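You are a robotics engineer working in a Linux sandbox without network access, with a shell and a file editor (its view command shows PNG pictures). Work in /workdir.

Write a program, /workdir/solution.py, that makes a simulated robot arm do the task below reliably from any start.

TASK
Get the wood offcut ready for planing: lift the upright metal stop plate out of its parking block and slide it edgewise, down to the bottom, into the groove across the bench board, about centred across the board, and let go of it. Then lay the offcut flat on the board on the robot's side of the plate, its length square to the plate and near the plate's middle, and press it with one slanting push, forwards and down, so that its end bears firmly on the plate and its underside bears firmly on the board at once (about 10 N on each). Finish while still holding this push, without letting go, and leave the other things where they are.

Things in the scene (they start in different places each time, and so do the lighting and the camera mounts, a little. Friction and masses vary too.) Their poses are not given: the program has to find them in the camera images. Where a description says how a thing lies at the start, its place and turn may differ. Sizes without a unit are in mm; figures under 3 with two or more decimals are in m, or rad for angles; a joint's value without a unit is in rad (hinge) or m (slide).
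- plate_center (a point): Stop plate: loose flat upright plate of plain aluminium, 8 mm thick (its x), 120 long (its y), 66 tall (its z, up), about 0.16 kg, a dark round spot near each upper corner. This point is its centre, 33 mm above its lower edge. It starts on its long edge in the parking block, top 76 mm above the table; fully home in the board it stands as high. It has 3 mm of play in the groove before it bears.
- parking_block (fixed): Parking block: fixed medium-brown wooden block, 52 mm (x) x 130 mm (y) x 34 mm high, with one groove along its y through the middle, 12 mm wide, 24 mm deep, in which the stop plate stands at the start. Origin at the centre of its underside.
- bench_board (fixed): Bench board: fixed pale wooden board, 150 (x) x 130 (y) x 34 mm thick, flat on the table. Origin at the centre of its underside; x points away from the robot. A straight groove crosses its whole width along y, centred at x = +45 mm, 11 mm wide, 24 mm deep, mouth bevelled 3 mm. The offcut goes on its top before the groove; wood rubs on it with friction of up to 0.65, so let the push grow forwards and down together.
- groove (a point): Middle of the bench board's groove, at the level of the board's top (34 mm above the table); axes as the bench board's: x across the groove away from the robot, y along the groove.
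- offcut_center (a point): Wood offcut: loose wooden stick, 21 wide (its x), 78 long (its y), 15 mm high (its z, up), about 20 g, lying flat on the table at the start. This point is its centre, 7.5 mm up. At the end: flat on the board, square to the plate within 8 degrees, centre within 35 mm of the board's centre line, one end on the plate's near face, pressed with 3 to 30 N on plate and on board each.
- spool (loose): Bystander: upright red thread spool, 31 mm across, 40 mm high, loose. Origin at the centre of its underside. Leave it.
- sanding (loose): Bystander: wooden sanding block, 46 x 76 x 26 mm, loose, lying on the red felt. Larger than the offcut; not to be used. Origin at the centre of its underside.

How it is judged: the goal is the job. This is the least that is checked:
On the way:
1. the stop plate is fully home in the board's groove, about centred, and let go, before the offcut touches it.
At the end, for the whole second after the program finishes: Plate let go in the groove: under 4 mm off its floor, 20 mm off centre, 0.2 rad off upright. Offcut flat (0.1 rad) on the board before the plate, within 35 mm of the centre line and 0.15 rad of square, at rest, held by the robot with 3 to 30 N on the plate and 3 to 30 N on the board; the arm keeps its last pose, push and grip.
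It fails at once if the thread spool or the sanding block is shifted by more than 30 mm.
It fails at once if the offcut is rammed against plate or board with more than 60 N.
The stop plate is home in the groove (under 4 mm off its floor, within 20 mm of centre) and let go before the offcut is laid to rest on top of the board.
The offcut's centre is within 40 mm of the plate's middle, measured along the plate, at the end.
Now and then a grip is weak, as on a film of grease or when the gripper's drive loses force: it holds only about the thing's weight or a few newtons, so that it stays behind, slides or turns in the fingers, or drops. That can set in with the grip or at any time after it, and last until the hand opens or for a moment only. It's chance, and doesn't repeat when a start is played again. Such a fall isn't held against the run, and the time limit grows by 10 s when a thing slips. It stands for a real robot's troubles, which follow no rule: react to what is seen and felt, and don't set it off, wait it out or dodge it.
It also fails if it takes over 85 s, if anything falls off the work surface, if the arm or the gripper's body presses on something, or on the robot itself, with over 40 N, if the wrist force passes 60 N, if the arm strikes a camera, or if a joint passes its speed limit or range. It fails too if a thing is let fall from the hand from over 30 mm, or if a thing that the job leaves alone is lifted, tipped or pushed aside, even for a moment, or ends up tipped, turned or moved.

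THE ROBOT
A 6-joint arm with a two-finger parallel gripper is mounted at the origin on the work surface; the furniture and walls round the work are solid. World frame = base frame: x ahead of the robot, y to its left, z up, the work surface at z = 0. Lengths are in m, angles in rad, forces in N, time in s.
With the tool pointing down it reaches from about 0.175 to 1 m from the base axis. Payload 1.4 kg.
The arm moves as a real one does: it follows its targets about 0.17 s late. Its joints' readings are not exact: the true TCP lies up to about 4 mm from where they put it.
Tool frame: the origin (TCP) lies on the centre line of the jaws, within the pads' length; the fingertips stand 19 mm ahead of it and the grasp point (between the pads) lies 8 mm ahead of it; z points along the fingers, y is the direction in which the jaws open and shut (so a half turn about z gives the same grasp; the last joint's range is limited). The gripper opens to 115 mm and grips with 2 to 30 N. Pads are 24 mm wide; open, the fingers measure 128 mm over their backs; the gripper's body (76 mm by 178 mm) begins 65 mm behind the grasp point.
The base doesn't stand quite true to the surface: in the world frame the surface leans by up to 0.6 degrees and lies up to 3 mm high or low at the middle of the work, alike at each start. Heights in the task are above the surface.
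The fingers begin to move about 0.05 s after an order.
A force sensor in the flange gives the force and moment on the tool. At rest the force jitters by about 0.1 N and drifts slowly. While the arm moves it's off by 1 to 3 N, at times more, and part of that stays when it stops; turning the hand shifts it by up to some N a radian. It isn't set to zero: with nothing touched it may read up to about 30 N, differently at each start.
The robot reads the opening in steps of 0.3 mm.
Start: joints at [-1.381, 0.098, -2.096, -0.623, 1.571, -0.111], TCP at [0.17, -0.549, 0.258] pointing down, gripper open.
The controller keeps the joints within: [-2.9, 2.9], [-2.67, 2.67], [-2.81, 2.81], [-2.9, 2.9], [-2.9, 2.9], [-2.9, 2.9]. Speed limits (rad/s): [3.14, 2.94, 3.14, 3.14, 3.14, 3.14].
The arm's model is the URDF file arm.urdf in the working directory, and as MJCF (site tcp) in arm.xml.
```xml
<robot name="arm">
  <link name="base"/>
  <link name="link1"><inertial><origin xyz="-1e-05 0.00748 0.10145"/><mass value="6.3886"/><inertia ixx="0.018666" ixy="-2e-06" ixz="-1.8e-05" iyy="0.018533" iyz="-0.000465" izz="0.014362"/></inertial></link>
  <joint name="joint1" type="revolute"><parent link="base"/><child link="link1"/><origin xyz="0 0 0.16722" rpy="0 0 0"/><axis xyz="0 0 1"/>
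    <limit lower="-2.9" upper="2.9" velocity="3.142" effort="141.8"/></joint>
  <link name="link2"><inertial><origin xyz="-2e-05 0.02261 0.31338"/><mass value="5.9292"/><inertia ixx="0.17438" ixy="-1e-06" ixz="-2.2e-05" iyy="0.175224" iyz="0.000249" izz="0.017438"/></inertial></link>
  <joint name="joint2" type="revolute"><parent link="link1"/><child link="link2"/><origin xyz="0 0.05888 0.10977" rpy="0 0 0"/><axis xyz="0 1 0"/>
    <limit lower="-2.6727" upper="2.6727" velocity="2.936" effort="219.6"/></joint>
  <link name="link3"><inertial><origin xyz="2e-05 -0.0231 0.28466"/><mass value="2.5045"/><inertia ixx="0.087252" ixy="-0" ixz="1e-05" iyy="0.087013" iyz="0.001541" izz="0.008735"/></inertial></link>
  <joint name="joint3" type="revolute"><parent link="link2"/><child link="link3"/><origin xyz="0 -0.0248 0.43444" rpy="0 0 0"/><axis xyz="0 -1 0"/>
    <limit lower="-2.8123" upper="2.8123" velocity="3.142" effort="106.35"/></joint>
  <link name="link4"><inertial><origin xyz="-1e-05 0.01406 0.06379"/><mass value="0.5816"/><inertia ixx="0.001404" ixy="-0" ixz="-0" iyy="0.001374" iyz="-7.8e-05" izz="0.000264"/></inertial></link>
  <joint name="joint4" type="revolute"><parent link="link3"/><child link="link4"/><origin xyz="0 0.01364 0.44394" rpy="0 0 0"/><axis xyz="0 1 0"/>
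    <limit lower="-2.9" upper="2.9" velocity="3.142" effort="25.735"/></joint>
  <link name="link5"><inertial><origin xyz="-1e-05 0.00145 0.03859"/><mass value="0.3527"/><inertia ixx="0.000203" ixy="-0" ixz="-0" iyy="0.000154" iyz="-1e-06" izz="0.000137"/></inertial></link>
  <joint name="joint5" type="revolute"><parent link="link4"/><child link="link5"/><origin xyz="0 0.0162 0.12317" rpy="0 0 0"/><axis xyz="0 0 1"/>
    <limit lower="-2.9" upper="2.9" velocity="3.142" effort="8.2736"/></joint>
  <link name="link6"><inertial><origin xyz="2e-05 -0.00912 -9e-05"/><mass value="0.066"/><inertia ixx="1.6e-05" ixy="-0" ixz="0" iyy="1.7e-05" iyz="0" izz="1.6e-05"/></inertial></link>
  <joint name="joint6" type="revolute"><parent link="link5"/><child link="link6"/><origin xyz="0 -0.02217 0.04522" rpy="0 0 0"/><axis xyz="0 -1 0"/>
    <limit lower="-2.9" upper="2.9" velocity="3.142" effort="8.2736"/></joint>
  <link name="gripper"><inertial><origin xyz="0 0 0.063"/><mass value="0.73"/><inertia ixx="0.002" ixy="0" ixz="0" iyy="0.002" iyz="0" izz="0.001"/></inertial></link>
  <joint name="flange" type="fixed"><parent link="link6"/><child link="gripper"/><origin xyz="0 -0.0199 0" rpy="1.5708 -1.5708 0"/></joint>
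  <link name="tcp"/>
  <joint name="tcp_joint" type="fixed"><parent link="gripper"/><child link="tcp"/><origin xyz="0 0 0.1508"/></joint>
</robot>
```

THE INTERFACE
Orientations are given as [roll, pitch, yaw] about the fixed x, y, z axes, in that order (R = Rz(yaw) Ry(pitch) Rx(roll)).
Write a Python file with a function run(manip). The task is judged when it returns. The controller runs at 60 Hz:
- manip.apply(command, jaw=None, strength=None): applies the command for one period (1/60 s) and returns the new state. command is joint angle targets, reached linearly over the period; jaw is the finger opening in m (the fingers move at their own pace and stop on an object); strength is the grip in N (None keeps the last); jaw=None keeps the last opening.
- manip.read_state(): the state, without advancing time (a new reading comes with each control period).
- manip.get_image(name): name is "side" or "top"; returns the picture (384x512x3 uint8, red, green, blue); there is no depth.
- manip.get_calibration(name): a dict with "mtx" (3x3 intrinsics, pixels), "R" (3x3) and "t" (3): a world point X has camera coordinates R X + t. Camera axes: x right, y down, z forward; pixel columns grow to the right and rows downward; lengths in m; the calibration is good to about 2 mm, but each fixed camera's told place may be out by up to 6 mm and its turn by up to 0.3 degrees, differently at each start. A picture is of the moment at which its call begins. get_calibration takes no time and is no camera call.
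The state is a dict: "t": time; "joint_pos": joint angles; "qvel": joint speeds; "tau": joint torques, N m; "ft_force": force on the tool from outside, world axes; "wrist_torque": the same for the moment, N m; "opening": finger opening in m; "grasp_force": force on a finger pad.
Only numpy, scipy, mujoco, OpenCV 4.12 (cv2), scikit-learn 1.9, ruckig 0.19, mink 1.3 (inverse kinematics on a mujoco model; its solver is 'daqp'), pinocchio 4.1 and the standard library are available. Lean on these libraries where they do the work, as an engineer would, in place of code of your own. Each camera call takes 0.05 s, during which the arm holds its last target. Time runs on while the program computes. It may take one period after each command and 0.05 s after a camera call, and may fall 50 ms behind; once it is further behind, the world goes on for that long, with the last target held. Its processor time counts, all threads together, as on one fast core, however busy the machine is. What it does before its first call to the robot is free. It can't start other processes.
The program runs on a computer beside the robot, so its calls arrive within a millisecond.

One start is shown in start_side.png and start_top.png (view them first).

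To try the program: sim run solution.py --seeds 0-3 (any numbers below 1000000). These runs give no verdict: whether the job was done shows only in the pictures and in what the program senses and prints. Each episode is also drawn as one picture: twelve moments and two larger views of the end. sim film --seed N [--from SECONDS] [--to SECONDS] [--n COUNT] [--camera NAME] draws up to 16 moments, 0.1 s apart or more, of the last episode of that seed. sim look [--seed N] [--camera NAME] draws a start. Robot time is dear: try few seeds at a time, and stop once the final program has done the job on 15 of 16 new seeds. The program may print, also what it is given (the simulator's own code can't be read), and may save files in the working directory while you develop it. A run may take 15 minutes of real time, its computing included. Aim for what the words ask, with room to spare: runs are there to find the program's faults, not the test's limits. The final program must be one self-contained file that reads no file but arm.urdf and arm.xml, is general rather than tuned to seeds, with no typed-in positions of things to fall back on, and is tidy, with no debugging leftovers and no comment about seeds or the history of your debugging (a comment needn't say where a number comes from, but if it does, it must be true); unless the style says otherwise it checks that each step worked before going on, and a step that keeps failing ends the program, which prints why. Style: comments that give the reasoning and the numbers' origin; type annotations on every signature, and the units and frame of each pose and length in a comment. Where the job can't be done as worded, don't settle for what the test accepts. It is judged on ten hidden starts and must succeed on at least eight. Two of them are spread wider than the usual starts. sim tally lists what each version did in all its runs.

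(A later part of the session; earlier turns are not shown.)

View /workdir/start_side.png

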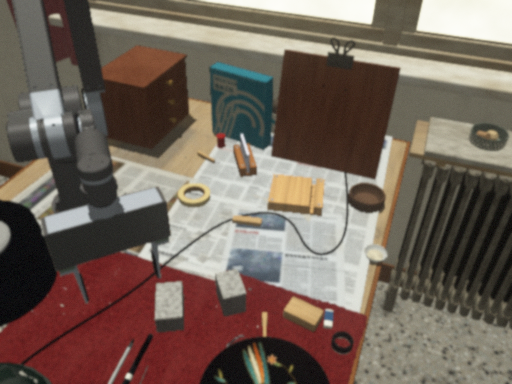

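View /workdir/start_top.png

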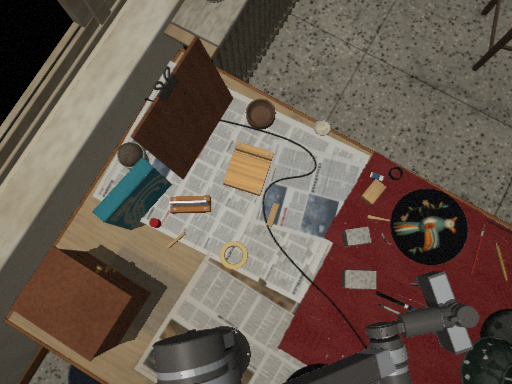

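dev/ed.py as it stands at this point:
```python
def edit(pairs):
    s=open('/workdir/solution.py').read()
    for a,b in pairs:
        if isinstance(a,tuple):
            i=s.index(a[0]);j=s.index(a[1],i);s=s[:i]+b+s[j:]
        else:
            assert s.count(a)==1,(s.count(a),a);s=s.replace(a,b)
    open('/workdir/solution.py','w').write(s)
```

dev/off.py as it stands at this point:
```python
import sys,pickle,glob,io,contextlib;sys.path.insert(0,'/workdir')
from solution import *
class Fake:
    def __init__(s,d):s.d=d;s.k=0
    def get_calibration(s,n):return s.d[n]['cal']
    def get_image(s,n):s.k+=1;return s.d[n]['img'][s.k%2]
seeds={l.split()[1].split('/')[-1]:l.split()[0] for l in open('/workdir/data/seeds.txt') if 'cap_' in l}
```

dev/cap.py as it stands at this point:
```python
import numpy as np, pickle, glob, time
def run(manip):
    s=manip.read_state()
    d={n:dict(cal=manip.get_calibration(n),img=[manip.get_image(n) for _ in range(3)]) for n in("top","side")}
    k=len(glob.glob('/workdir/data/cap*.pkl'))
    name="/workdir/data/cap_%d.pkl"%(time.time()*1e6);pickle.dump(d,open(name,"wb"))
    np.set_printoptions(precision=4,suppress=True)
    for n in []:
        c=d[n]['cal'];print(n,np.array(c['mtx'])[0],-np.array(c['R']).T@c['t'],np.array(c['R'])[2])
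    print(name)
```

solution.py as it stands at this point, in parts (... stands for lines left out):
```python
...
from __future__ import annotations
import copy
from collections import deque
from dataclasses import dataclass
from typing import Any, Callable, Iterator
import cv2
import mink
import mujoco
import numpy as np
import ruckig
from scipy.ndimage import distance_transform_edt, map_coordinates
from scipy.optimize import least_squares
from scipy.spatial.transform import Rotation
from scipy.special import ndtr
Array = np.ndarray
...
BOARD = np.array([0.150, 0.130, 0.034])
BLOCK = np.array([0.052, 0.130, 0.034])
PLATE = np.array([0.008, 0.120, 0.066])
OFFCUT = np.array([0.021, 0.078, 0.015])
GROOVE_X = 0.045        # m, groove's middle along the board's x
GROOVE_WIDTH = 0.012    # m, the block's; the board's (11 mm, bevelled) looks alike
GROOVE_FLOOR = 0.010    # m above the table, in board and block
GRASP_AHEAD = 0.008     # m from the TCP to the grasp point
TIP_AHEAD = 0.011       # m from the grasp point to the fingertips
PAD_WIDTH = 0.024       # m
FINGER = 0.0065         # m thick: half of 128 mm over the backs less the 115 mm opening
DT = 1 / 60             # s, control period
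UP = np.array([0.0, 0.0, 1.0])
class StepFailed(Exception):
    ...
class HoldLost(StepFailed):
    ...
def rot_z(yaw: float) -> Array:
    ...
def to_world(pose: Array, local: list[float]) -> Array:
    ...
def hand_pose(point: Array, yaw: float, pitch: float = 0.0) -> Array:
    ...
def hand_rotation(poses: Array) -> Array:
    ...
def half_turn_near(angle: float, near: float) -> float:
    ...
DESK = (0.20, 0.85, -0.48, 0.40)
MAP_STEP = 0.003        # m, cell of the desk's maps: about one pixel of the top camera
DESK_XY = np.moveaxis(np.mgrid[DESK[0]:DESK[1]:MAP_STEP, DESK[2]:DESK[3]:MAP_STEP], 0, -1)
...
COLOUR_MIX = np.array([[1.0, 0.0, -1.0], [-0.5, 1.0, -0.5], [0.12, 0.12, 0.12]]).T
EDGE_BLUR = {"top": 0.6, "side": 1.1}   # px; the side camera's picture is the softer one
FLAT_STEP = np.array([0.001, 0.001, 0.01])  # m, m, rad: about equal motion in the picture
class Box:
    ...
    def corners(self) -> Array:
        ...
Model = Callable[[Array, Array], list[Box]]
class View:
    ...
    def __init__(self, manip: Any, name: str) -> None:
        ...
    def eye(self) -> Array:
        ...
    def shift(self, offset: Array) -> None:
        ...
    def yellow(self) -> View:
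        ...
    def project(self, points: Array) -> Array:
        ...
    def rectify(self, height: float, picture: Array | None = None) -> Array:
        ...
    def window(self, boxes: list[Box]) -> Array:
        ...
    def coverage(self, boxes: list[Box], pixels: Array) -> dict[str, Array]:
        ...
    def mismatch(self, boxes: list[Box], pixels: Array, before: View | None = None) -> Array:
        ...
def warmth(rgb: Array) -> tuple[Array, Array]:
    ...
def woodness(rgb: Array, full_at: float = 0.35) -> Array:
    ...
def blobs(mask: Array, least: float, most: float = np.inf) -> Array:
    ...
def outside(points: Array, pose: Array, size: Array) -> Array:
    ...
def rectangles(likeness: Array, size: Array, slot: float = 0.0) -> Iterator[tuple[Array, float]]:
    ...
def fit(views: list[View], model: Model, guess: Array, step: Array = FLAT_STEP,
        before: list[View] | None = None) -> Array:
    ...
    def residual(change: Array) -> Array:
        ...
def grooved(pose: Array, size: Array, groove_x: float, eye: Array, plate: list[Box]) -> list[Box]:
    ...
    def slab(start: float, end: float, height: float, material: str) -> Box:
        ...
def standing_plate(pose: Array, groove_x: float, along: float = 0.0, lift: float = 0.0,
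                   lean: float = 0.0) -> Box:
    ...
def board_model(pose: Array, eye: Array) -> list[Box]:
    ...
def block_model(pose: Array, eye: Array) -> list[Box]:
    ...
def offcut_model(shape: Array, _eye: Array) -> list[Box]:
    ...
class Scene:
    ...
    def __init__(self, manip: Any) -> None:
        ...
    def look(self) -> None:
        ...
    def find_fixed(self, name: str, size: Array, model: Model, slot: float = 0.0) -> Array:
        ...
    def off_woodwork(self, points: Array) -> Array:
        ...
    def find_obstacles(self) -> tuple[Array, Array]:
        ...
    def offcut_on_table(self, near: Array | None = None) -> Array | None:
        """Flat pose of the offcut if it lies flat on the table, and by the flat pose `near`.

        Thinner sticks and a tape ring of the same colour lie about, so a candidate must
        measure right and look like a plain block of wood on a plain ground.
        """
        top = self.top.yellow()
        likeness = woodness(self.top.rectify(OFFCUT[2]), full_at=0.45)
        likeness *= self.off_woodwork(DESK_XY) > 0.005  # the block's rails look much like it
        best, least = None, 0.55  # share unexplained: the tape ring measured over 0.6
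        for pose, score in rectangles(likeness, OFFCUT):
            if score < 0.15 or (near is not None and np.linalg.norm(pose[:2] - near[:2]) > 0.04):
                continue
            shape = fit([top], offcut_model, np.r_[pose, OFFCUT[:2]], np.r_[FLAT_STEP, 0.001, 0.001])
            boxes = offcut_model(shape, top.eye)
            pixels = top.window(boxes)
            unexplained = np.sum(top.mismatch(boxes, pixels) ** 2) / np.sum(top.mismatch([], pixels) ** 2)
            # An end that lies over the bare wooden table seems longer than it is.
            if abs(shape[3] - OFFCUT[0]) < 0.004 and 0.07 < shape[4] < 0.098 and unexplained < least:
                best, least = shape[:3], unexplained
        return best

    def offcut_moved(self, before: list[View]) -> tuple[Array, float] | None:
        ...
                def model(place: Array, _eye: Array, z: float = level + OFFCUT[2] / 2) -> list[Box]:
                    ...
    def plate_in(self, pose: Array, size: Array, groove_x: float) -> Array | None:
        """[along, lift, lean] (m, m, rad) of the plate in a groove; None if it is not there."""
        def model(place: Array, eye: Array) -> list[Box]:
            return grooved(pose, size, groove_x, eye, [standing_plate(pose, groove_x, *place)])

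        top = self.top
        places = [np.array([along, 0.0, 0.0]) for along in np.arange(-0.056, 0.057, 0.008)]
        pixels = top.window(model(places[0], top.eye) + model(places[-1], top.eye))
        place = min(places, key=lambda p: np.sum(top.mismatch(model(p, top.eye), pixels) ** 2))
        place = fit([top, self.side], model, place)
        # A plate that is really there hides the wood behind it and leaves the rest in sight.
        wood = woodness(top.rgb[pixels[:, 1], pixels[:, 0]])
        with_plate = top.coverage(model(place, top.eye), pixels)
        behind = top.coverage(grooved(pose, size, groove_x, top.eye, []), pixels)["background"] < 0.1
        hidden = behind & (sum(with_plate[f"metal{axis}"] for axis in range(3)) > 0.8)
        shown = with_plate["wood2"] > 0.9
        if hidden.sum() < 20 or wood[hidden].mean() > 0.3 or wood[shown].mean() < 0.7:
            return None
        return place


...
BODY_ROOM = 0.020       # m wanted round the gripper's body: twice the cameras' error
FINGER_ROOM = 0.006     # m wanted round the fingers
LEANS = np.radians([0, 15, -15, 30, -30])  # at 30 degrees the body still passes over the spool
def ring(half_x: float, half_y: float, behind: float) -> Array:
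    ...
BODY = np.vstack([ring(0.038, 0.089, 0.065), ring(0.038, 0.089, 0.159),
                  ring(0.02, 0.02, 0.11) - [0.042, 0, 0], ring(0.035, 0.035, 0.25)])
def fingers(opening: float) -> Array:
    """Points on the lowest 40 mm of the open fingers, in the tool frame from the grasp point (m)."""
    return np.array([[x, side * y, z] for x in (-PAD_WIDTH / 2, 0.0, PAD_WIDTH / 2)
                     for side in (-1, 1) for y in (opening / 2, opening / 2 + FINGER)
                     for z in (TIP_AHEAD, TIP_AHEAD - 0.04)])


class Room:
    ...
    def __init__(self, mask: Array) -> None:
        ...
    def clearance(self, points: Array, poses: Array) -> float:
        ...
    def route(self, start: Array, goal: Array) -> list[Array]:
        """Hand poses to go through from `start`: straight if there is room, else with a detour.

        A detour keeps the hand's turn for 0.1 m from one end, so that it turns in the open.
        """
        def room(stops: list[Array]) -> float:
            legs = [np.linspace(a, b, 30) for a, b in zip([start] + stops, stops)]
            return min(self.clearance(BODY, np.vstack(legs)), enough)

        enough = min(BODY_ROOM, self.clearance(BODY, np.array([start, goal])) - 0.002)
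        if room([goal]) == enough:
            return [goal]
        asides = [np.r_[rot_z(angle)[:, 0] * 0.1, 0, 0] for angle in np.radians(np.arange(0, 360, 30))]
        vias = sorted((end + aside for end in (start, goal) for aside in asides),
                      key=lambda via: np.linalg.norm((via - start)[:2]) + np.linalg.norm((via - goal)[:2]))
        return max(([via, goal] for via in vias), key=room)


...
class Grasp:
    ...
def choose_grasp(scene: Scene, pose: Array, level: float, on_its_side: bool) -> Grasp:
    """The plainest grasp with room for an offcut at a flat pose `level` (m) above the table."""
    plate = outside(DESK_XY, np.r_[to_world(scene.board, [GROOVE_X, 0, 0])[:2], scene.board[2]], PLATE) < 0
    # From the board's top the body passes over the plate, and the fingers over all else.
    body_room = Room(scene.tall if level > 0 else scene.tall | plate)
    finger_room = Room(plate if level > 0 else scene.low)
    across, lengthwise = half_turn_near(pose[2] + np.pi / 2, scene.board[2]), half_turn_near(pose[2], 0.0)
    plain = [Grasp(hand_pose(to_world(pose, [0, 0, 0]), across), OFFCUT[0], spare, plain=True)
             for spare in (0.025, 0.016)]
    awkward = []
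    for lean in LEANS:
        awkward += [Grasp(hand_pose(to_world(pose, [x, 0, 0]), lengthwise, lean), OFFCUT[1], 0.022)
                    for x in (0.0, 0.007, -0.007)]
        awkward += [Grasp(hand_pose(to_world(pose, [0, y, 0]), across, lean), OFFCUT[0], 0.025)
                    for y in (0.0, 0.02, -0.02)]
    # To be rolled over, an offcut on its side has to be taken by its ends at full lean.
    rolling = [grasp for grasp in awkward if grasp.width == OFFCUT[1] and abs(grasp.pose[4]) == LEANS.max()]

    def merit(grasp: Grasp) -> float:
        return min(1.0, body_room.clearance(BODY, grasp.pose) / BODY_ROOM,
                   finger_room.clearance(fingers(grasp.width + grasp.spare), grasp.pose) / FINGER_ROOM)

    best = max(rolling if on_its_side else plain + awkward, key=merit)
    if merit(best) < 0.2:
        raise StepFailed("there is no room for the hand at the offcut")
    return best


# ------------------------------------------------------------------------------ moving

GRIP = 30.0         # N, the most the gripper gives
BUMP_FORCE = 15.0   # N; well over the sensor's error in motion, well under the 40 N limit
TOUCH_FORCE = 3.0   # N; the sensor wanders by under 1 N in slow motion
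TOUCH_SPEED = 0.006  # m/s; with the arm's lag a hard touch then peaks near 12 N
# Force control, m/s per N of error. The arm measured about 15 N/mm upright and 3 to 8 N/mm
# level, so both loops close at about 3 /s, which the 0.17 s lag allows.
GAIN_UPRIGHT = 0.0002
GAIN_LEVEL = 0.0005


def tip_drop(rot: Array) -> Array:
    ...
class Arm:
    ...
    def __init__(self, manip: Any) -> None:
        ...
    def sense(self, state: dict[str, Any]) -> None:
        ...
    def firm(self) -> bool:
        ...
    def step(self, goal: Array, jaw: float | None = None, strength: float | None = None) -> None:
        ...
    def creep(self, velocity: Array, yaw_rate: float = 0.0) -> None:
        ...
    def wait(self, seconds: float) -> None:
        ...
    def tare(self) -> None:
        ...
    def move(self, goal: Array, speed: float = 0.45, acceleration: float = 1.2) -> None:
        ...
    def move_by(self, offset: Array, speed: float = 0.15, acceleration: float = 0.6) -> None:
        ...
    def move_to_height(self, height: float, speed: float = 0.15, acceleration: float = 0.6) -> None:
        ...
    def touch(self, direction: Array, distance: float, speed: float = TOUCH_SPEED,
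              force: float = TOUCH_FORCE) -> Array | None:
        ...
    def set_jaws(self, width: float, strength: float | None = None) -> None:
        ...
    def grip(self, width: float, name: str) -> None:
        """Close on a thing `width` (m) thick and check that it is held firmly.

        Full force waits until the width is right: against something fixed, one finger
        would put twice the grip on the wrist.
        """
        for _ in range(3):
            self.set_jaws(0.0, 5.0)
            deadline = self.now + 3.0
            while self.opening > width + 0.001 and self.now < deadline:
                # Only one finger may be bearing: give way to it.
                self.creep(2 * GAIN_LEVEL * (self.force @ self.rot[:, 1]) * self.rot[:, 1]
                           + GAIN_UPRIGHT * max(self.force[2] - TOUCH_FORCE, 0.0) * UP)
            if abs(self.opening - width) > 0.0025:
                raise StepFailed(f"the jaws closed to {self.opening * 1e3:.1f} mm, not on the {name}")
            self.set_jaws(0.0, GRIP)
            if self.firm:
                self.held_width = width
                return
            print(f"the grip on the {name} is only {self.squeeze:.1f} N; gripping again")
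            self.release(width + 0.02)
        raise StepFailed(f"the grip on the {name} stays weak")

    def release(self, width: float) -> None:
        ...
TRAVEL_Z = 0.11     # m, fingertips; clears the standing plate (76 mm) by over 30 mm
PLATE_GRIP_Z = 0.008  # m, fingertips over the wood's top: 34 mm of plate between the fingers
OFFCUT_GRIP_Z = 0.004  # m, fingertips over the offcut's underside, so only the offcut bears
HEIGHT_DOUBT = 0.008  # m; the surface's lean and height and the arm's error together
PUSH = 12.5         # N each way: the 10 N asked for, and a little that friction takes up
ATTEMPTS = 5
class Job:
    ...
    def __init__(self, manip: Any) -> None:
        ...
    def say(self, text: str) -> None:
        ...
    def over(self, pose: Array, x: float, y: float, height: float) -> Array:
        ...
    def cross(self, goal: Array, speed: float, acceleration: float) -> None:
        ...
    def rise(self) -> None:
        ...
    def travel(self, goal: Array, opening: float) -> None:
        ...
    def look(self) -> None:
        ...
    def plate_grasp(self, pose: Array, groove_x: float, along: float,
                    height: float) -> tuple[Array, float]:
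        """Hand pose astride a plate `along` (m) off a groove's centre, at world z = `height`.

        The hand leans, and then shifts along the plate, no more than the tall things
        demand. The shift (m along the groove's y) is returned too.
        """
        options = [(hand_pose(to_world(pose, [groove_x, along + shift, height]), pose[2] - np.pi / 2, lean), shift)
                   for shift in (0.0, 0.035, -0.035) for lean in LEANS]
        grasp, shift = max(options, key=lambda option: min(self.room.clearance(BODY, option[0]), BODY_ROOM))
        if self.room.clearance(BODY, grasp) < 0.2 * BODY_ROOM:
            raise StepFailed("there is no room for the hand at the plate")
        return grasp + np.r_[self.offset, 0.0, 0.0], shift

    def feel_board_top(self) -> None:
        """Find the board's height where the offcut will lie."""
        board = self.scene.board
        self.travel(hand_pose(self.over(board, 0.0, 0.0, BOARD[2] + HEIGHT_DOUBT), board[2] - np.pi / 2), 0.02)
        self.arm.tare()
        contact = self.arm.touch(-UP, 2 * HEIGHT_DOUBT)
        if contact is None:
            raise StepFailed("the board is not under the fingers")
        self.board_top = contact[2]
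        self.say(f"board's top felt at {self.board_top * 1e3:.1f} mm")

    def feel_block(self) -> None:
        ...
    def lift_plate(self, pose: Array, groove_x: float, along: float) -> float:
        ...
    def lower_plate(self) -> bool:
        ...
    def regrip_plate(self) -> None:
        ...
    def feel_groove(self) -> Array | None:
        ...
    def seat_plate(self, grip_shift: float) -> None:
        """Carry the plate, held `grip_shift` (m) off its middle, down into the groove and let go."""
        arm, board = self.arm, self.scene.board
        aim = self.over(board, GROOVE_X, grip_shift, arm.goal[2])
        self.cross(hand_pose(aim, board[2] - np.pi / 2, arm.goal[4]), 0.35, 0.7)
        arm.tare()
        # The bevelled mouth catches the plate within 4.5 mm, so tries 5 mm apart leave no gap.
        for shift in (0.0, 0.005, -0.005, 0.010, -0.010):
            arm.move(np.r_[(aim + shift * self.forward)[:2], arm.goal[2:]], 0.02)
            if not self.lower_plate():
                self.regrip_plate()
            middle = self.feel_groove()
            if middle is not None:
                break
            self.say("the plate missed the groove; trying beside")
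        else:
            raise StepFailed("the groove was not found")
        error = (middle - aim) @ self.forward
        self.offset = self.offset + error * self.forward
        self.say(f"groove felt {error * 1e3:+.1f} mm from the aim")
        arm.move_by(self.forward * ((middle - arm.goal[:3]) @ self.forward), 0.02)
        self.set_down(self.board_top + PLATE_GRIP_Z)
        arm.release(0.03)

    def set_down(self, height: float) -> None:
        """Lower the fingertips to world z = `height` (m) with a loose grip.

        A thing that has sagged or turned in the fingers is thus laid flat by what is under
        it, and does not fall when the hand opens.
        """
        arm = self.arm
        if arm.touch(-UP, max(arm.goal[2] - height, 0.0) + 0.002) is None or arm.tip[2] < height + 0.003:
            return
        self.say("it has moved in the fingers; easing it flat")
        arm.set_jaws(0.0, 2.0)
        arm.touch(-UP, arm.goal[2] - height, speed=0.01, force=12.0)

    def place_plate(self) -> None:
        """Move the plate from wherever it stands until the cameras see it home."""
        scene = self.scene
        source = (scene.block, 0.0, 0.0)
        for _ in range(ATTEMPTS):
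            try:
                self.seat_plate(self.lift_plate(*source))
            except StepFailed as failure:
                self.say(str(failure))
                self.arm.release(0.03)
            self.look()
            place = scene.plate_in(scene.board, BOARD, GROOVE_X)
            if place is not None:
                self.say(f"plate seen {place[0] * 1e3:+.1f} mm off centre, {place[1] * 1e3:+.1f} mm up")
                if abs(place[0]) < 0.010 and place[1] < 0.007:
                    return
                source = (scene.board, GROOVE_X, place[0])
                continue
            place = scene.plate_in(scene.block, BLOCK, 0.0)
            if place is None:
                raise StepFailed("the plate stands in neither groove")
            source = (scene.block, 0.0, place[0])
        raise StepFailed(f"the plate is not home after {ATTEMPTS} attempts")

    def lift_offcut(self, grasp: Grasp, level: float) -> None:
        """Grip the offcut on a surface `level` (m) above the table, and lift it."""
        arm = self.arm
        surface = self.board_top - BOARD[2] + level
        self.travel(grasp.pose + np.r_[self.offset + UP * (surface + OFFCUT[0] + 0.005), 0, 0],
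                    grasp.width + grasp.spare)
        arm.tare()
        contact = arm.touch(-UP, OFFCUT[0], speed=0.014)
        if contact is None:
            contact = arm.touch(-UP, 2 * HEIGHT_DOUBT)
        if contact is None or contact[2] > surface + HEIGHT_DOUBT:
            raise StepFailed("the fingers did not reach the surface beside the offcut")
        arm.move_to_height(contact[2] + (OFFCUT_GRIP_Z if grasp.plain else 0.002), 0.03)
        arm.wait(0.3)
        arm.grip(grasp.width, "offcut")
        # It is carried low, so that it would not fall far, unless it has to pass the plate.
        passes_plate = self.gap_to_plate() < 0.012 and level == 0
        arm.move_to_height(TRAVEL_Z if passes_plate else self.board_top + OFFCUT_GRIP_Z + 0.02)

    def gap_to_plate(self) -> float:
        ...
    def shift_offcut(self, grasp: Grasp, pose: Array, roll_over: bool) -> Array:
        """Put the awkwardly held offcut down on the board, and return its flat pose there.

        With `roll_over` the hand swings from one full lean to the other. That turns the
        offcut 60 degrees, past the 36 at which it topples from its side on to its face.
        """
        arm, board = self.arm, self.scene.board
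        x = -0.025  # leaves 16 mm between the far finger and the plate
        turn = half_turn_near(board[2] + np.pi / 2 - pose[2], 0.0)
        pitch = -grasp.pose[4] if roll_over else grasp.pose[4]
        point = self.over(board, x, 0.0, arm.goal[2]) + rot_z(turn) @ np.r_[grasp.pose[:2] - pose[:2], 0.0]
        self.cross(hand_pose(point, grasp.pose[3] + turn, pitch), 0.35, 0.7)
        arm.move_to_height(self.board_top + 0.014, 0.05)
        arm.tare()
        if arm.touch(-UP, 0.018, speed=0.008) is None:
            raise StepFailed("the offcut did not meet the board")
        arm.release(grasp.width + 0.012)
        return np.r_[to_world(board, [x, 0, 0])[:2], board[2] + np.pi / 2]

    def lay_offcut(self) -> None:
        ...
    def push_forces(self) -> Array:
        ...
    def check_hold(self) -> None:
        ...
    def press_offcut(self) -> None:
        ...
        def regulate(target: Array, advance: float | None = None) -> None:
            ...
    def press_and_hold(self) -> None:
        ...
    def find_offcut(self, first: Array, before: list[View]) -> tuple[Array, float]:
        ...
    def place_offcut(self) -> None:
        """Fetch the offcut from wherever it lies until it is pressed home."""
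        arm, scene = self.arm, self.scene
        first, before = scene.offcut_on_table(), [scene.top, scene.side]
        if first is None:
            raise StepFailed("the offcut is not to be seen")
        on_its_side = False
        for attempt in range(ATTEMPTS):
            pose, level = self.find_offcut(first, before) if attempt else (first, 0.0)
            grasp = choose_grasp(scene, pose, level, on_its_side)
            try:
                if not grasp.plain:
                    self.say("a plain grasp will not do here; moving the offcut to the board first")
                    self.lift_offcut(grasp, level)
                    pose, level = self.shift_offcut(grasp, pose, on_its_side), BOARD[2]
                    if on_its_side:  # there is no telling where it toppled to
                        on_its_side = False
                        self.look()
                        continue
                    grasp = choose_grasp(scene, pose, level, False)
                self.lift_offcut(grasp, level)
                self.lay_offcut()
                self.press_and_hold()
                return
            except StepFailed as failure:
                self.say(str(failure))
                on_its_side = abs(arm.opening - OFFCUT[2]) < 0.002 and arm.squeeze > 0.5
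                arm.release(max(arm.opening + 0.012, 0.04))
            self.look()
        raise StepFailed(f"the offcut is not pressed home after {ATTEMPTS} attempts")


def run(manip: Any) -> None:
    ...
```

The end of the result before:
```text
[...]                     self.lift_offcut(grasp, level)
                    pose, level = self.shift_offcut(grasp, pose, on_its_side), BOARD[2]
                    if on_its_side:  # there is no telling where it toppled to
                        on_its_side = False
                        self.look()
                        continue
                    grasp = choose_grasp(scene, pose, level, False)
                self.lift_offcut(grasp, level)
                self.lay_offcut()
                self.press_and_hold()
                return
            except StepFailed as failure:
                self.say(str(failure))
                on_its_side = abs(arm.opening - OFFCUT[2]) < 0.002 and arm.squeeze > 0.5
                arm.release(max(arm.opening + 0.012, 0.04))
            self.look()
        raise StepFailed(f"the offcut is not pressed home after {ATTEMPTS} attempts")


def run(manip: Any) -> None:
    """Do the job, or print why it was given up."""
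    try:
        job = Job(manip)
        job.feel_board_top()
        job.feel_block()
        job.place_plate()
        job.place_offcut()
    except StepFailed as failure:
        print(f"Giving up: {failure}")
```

```bash
cd /workdir; python - <<'E'
import sys;sys.path.insert(0,'dev')
from ed import edit
edit([
('''    def place_plate(self)''','''    def let_go(self, opening: float) -> None:
        """Open to `opening` (m) after a failed step; a thing still held is put down first."""
        arm = self.arm
        if arm.held_width is not None:
            arm.held_width = None
            arm.touch(-UP, arm.goal[2], speed=0.012, force=5.0)
        arm.release(opening)

    def place_plate(self)'''),
('                self.arm.release(0.03)','                self.let_go(0.03)'),
('arm.release(max(arm.opening + 0.012, 0.04))','self.let_go(max(arm.opening + 0.012, 0.04))'),
('wood[shown].mean() < 0.7','wood[shown].mean() < 0.5'),
('leaves 16 mm between the far finger and the plate',"m along the board's x: keeps an opened finger 14 mm off the plate"),
('a hard touch then peaks near 12 N','a hard touch then stays under 20 N'),
('''(m) with a loose grip.

        A thing that has sagged or turned in the fingers is thus laid flat by what is under
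        it, and does not fall when the hand opens.''','''(m), where the held thing should bear.

        If it bears sooner it has sagged or turned in the fingers. The grip is then loosened,
        so that what is under it lays it flat and it does not fall when the hand opens.'''),
('''        if arm.touch(-UP, max(arm.goal[2] - height, 0.0) + 0.002) is None or arm.tip[2] < height + 0.003:
''','''        contact = arm.touch(-UP, max(arm.goal[2] - height, 0.0) + 0.002)
        if contact is None or contact[2] < height + 0.003:
'''),
('''        contact = arm.touch(-UP, OFFCUT[0], speed=0.014)
''','''        # Quickly at first, where a finger could only meet the offcut's top; then to the surface.
        contact = arm.touch(-UP, OFFCUT[0] - 0.002, speed=0.014)
'''),
('''            shape = fit([top], offcut_model, np.r_[pose, OFFCUT[:2]], np.r_[FLAT_STEP, 0.001, 0.001])
''','''            shape = fit([top], offcut_model, np.r_[pose, OFFCUT[:2]], np.r_[FLAT_STEP, 1e-3, 1e-3])
'''),
('''            unexplained = np.sum(top.mismatch(boxes, pixels) ** 2) / np.sum(top.mismatch([], pixels) ** 2)
''','''            unexplained = np.var(top.mismatch(boxes, pixels)) / np.var(top.mismatch([], pixels))
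'''),
('''            if abs(shape[3] - OFFCUT[0]) < 0.004 and 0.07 < shape[4] < 0.098 and unexplained < least:
''','''            measures_right = abs(shape[3] - OFFCUT[0]) < 0.004 and 0.07 < shape[4] < 0.098
            if measures_right and unexplained < least:
'''),
('''        behind = top.coverage(grooved(pose, size, groove_x, top.eye, []), pixels)["background"] < 0.1
        hidden = behind & (sum''','''        without = top.coverage(grooved(pose, size, groove_x, top.eye, []), pixels)
        hidden = (without["background"] < 0.1) & (sum'''),
('''(sum(with_plate[f"metal{axis}"] for axis in range(3)) > 0.8)''','(metal > 0.8)'),
('''        hidden = (without''','''        metal = sum(with_plate[f"metal{axis}"] for axis in range(3))
        hidden = (without'''),
('''"""Points on the lowest 40 mm of the open fingers, in the tool frame from the grasp point (m)."""''','''"""Points on the fingers' lowest 40 mm, in the tool frame from the grasp point (m)."""'''),
(('        asides = [np.r_','        return max(([via'),'''        def length(via: Array) -> float:
            return float(np.linalg.norm((via - start)[:2]) + np.linalg.norm((via - goal)[:2]))

        asides = [np.r_[0.1 * rot_z(turn)[:, 0], 0, 0] for turn in np.arange(12) * np.pi / 6]
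        vias = sorted((end + aside for end in (start, goal) for aside in asides), key=length)
'''),
('''            return [goal]
        def length''','''            return [goal]

        def length'''),
('''    plate = outside(DESK_XY, np.r_[to_world(scene.board, [GROOVE_X, 0, 0])[:2], scene.board[2]], PLATE) < 0
''','''    groove = np.r_[to_world(scene.board, [GROOVE_X, 0, 0])[:2], scene.board[2]]
    plate = outside(DESK_XY, groove, PLATE) < 0
'''),
('''    across, lengthwise = half_turn_near(pose[2] + np.pi / 2, scene.board[2]), half_turn_near(pose[2], 0.0)
''','''    across = half_turn_near(pose[2] + np.pi / 2, scene.board[2])
    lengthwise = half_turn_near(pose[2], 0.0)
'''),
('awkward if grasp.width == OFFCUT[1] and','awkward\n               if grasp.width == OFFCUT[1] and'),
('''        return min(1.0, body_room.clearance(BODY, grasp.pose) / BODY_ROOM,
                   finger_room.clearance(fingers(grasp.width + grasp.spare), grasp.pose) / FINGER_ROOM)''',
'''        """The share of the wanted room that the grasp has, at most 1."""
        open_fingers = fingers(grasp.width + grasp.spare)
        return min(1.0, body_room.clearance(BODY, grasp.pose) / BODY_ROOM,
                   finger_room.clearance(open_fingers, grasp.pose) / FINGER_ROOM)'''),
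(('        options = [(hand_pose','        if self.room.clearance(BODY, grasp) < 0.2'),'''        yaw = pose[2] - np.pi / 2
        options = [(hand_pose(to_world(pose, [groove_x, along + shift, height]), yaw, lean), shift)
                   for shift in (0.0, 0.035, -0.035) for lean in LEANS]
        grasp, shift = max(options, key=lambda o: min(self.room.clearance(BODY, o[0]), BODY_ROOM))
'''),
('''        self.travel(hand_pose(self.over(board, 0.0, 0.0, BOARD[2] + HEIGHT_DOUBT), board[2] - np.pi / 2), 0.02)''','''        above = self.over(board, 0.0, 0.0, BOARD[2] + HEIGHT_DOUBT)
        self.travel(hand_pose(above, board[2] - np.pi / 2), 0.02)'''),
('"""Carry the plate, held `grip_shift` (m) off its middle, down into the groove and let go."""','"""Take the plate, held `grip_shift` (m) off its middle, into the groove and let go."""'),
('''                self.say(f"plate seen {place[0] * 1e3:+.1f} mm off centre, {place[1] * 1e3:+.1f} mm up")
                if abs(place[0]) < 0.010 and place[1] < 0.007:
                    return
                source = (scene.board, GROOVE_X, place[0])''','''                along, lift, _ = place
                self.say(f"plate seen {along * 1e3:+.1f} mm off centre, {lift * 1e3:+.1f} mm up")
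                # The cameras tell height to about 4 mm; the groove's floor was felt before.
                if abs(along) < 0.010 and lift < 0.007:
                    return
                source = (scene.board, GROOVE_X, along)'''),
('''        point = self.over(board, x, 0.0, arm.goal[2]) + rot_z(turn) @ np.r_[grasp.pose[:2] - pose[:2], 0.0]
''','''        off_middle = rot_z(turn) @ np.r_[grasp.pose[:2] - pose[:2], 0.0]
        point = self.over(board, x, 0.0, arm.goal[2]) + off_middle
'''),
('''                raise StepFailed(f"the jaws closed to {self.opening * 1e3:.1f} mm, not on the {name}")''','''                raise StepFailed(f"the jaws met no {name} but closed to {self.opening * 1e3:.1f} mm")'''),
('"""Flat pose of the offcut if it lies flat on the table, and by the flat pose `near`.','"""Flat pose of the offcut if it lies flat on the table (close to `near`, if given).'),
])
E
awk 'length>101{print NR": "length}' solution.py; grep -n 'print' solution.py; sed -n '1,30p;545,790p' solution.py; OMP_NUM_THREADS=1 python - <<'E'
import sys;sys.path.insert(0,'dev')
from off import *
import ast
for n in ast.walk(ast.parse(open('solution.py').read())):
    if isinstance(n,ast.FunctionDef) and (n.returns is None or any(a.annotation is None and a.arg!='self' for a in n.args.args)):print('untyped',n.name)
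k=0
for f in sorted(glob.glob('data/cap*.pkl')):
    S=Scene(Fake(pickle.load(open(f,'rb'))));o=S.offcut_on_table();choose_grasp(S,o,0,False);k+=S.plate_in(S.block,BLOCK,0) is not None and S.plate_in(S.board,BOARD,GROOVE_X) is None
print(k)
E
```

```text
90:# from newspaper in colour, while print and shadows differ mostly in brightness.
687:            print(f"the grip on the {name} is only {self.squeeze:.1f} N; gripping again")
722:        print(f"{self.arm.now:5.1f} s  {text}")
1111:    """Do the job, or print why it was given up."""
1119:        print(f"Giving up: {failure}")
"""Stand the stop plate in the bench board's groove and press the offcut against it.

The cameras place things to about 10 mm and the groove leaves 3 mm, so the cameras only
bring the hand near; the last millimetres are found by touch.

Units are m, rad, N and s throughout. Poses are in the world (base) frame:
  flat pose  [x, y, yaw] of a thing's own frame on the table or the board;
  hand pose  [x, y, z, yaw, pitch]: x, y of the grasp point and z of the fingertips' lowest
             corner. The jaws move level and square to `yaw`; at pitch 0 the fingers point
             down, and a positive pitch leans the gripper's body towards `yaw`.
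"""
from __future__ import annotations

import copy
from collections import deque
from dataclasses import dataclass
from typing import Any, Callable, Iterator

import cv2
import mink
import mujoco
import numpy as np
import ruckig
from scipy.ndimage import distance_transform_edt, map_coordinates
from scipy.optimize import least_squares
from scipy.spatial.transform import Rotation
from scipy.special import ndtr

Array = np.ndarray


def tip_drop(rot: Array) -> Array:
    """World offset (m) from the grasp point down to the level of the lowest fingertip corner."""
    return -UP * (TIP_AHEAD * abs(rot[2, 2]) + PAD_WIDTH / 2 * abs(rot[2, 0]))


class Arm:
    """Cartesian motion and touch. `goal` is the hand pose last ordered."""

    def __init__(self, manip: Any) -> None:
        model = mujoco.MjModel.from_xml_path("arm.xml")
        self.ordered, self.measured = mink.Configuration(model), mink.Configuration(model)
        self.task = mink.FrameTask("tcp", "site", position_cost=1.0, orientation_cost=1.0)
        self.limits = [mink.ConfigurationLimit(model)]
        self.manip = manip
        self.wrenches: deque[Array] = deque(maxlen=12)  # rows: force, moment; world axes
        self.bias = np.zeros((2, 3))
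        self.held_width: float | None = None  # m; set while a thing should be in the hand
        self.sense(manip.read_state())
        self.ordered.update(self.measured.q)
        self.goal = hand_pose(self.tip, np.arctan2(self.rot[1, 0], self.rot[0, 0]))

    def sense(self, state: dict[str, Any]) -> None:
        """Take in a new state: `tip` (as in a hand pose, m) follows from the joint readings."""
        self.now, self.opening, self.squeeze = state["t"], state["opening"], state["grasp_force"]
        self.measured.update(np.array(state["joint_pos"]))
        tcp = self.measured.get_transform_frame_to_world("tcp", "site")
        self.rot = tcp.rotation().as_matrix()
        self.tip = tcp.translation() + GRASP_AHEAD * self.rot[:, 2] + tip_drop(self.rot)
        self.wrenches.append(np.array([state["ft_force"], state["wrist_torque"]]))
        self.force, moment = np.mean(list(self.wrenches)[-2:], axis=0) - self.bias
        # N m about the upright through the fingertips, which lie 0.17 m from the flange.
        self.twist = (moment - np.cross(0.17 * self.rot[:, 2], self.force))[2]

    @property
    def firm(self) -> bool:
        """Whether the fingers press with about the full grip."""
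        return self.squeeze > 0.85 * GRIP

    def step(self, goal: Array, jaw: float | None = None, strength: float | None = None) -> None:
        """Order a hand pose for one period."""
        rot = hand_rotation(goal)
        self.task.set_target(mink.SE3.from_rotation_and_translation(
            mink.SO3.from_matrix(rot), goal[:3] - tip_drop(rot) - GRASP_AHEAD * rot[:, 2]))
        for _ in range(2):
            change = mink.solve_ik(self.ordered, [self.task], 1.0, "daqp", 1e-9, limits=self.limits)
            self.ordered.integrate_inplace(change, 1.0)
        self.goal = goal.copy()
        self.sense(self.manip.apply(self.ordered.q, jaw, strength))
        if self.held_width is not None and self.opening < self.held_width / 2:
            self.held_width = None
            raise StepFailed("the hand is empty: the thing slipped out")

    def creep(self, velocity: Array, yaw_rate: float = 0.0) -> None:
        """Move the goal at a world velocity (m/s, rad/s) for one period."""
        self.step(self.goal + np.r_[velocity, yaw_rate, 0.0] * DT)

    def wait(self, seconds: float) -> None:
        """Hold the goal."""
        for _ in range(round(seconds / DT)):
            self.step(self.goal)

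    def tare(self) -> None:
        """Let the arm come to rest and take the reading as zero. Nothing may be touched."""
        self.wait(0.45)
        self.bias = np.mean(self.wrenches, axis=0)

    def move(self, goal: Array, speed: float = 0.45, acceleration: float = 1.2) -> None:
        """Go straight to a hand pose (m/s, m/s^2); stop and back off if something is struck."""
        request = ruckig.InputParameter(5)
        request.current_position, request.target_position = self.goal, goal
        request.max_velocity = [speed] * 3 + [1.5] * 2
        request.max_acceleration = [acceleration] * 3 + [3 * acceleration] * 2
        request.max_jerk = [8 * a for a in request.max_acceleration]
        request.synchronization = ruckig.Synchronization.Phase
        path = ruckig.Trajectory(5)
        ruckig.Ruckig(5).calculate(request, path)
        heading = goal[:3] - self.goal[:3]
        passed, felt = [self.goal], deque([self.force], maxlen=15)
        for time in np.arange(DT, path.duration + DT, DT):
            passed.append(np.array(path.at_time(min(time, path.duration))[0]))
            self.step(passed[-1])
            felt.append(self.force)
            # The sensor's error grows slowly over a long move; a knock comes within 0.25 s.
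            jump = felt[-1] - felt[0]
            grown = np.linalg.norm(felt[-1]) > np.linalg.norm(felt[0])
            if np.linalg.norm(jump) > BUMP_FORCE and grown and jump @ heading < 0:
                for pose in passed[:-20:-2]:  # back by 0.3 s of the way: more than the lag
                    self.step(pose)
                raise StepFailed("the hand struck something")

    def move_by(self, offset: Array, speed: float = 0.15, acceleration: float = 0.6) -> None:
        """Shift the hand by a world offset (m)."""
        self.move(self.goal + np.r_[offset, 0.0, 0.0], speed, acceleration)

    def move_to_height(self, height: float, speed: float = 0.15, acceleration: float = 0.6) -> None:
        """Go straight up or down until the fingertips are at world z = `height` (m)."""
        self.move_by(UP * (height - self.goal[2]), speed, acceleration)

    def touch(self, direction: Array, distance: float, speed: float = TOUCH_SPEED,
              force: float = TOUCH_FORCE) -> Array | None:
        """Feel along a world direction; the fingertips' place (m) at contact, or None."""
        steps = round(distance / speed / DT)
        for count in range(steps + 12):  # 12 periods more let the lagging arm catch up
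            if count > 0 and -self.force @ direction > force:
                contact = self.tip
                # The goal runs ahead of the arm; take that lead back before it becomes force.
                lead = (self.goal[:3] - contact) @ direction
                self.step(self.goal - np.r_[direction * lead, 0.0, 0.0])
                return contact
            self.creep(direction * speed * (count < steps))
        return None

    def set_jaws(self, width: float, strength: float | None = None) -> None:
        """Order an opening (m) and a grip (N), and wait until the fingers have stopped."""
        self.step(self.goal, width, strength)
        recent = deque([self.opening], maxlen=9)  # 0.15 s, three times the fingers' delay
        for _ in range(120):
            self.step(self.goal)
            recent.append(self.opening)
            if len(recent) == recent.maxlen and np.ptp(recent) < 0.0004:
                return

    def grip(self, width: float, name: str) -> None:
        """Close on a thing `width` (m) thick and check that it is held firmly.

        Full force waits until the width is right: against something fixed, one finger
        would put twice the grip on the wrist.
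        """
        for _ in range(3):
            self.set_jaws(0.0, 5.0)
            deadline = self.now + 3.0
            while self.opening > width + 0.001 and self.now < deadline:
                # Only one finger may be bearing: give way to it.
                self.creep(2 * GAIN_LEVEL * (self.force @ self.rot[:, 1]) * self.rot[:, 1]
                           + GAIN_UPRIGHT * max(self.force[2] - TOUCH_FORCE, 0.0) * UP)
            if abs(self.opening - width) > 0.0025:
                raise StepFailed(f"the jaws met no {name} but closed to {self.opening * 1e3:.1f} mm")
            self.set_jaws(0.0, GRIP)
            if self.firm:
                self.held_width = width
                return
            print(f"the grip on the {name} is only {self.squeeze:.1f} N; gripping again")
            self.release(width + 0.02)
        raise StepFailed(f"the grip on the {name} stays weak")

    def release(self, width: float) -> None:
        """Open to `width` (m)."""
        self.held_width = None
        self.set_jaws(width)


# ------------------------------------------------------------------------------ the job

TRAVEL_Z = 0.11     # m, fingertips; clears the standing plate (76 mm) by over 30 mm
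PLATE_GRIP_Z = 0.008  # m, fingertips over the wood's top: 34 mm of plate between the fingers
OFFCUT_GRIP_Z = 0.004  # m, fingertips over the offcut's underside, so only the offcut bears
HEIGHT_DOUBT = 0.008  # m; the surface's lean and height and the arm's error together
PUSH = 12.5         # N each way: the 10 N asked for, and a little that friction takes up
ATTEMPTS = 5


class Job:
    """The steps of the task, each checked."""

    def __init__(self, manip: Any) -> None:
        self.arm = Arm(manip)
        self.lookout = self.arm.goal.copy()  # at its start the arm hides nothing of the work
        self.scene = Scene(manip)
        self.room = Room(self.scene.tall)
        self.offset = np.zeros(3)   # m, world: where the arm finds things minus where they are seen
        self.board_top = BOARD[2]   # m, world z by the arm's readings
        self.forward = rot_z(self.scene.board[2])[:, 0]  # the board's x in the world
        self.arm.tare()

    def say(self, text: str) -> None:
        """Report progress."""
        print(f"{self.arm.now:5.1f} s  {text}")

    def over(self, pose: Array, x: float, y: float, height: float) -> Array:
        """World point (m) for the arm: (x, y) in a seen thing's frame, at world z = `height`."""
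        return to_world(pose, [x, y, height]) + self.offset

    def cross(self, goal: Array, speed: float, acceleration: float) -> None:
        """Go across the desk to a hand pose, round the tall things (m/s, m/s^2)."""
        offset = np.r_[self.offset, 0.0, 0.0]
        for stop in self.room.route(self.arm.goal - offset, goal - offset):
            self.arm.move(stop + offset, speed, acceleration)

    def rise(self) -> None:
        """Take the empty hand straight up to travelling height."""
        if self.arm.goal[2] < TRAVEL_Z:
            self.arm.move_to_height(TRAVEL_Z, 0.3, 1.2)

    def travel(self, goal: Array, opening: float) -> None:
        """Take the empty hand up, across and down to a hand pose, opening (m) on the way."""
        self.rise()
        self.arm.step(self.arm.goal, opening)
        self.cross(np.r_[goal[:2], TRAVEL_Z, goal[3:]], 0.45, 1.2)
        self.arm.wait(0.15)  # lest the lagging arm cut the corner
        self.arm.move(goal, 0.2, 0.8)

    def look(self) -> None:
        """Take the arm out of the way and take new pictures."""
        self.rise()
        self.cross(self.lookout, 0.55, 1.5)
        self.arm.wait(0.15)
        self.scene.look()

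    def plate_grasp(self, pose: Array, groove_x: float, along: float,
                    height: float) -> tuple[Array, float]:
        """Hand pose astride a plate `along` (m) off a groove's centre, at world z = `height`.

        The hand leans, and then shifts along the plate, no more than the tall things
        demand. The shift (m along the groove's y) is returned too.
        """
        yaw = pose[2] - np.pi / 2
        options = [(hand_pose(to_world(pose, [groove_x, along + shift, height]), yaw, lean), shift)
                   for shift in (0.0, 0.035, -0.035) for lean in LEANS]
        grasp, shift = max(options, key=lambda o: min(self.room.clearance(BODY, o[0]), BODY_ROOM))
        if self.room.clearance(BODY, grasp) < 0.2 * BODY_ROOM:
            raise StepFailed("there is no room for the hand at the plate")
        return grasp + np.r_[self.offset, 0.0, 0.0], shift

    def feel_board_top(self) -> None:
        """Find the board's height where the offcut will lie."""
        board = self.scene.board
        above = self.over(board, 0.0, 0.0, BOARD[2] + HEIGHT_DOUBT)
        self.travel(hand_pose(above, board[2] - np.pi / 2), 0.02)
        self.arm.tare()
        contact = self.arm.touch(-UP, 2 * HEIGHT_DOUBT)
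        if contact is None:
            raise StepFailed("the board is not under the fingers")
        self.board_top = contact[2]
        self.say(f"board's top felt at {self.board_top * 1e3:.1f} mm")

    def feel_block(self) -> None:
        """Measure the cameras' error across the grooves by closing the jaws on the block.

        The jaws move together, so they stop as soon as one of them meets the fixed block:
        the spare opening is twice the hand's offset, and the force tells to which side.
        """
        arm, block = self.arm, self.scene.block
        across = rot_z(block[2])[:, 0]
        above, _ = self.plate_grasp(block, 0.0, 0.0, self.board_top + HEIGHT_DOUBT)
        for spare in (0.026, 0.046):
52
```

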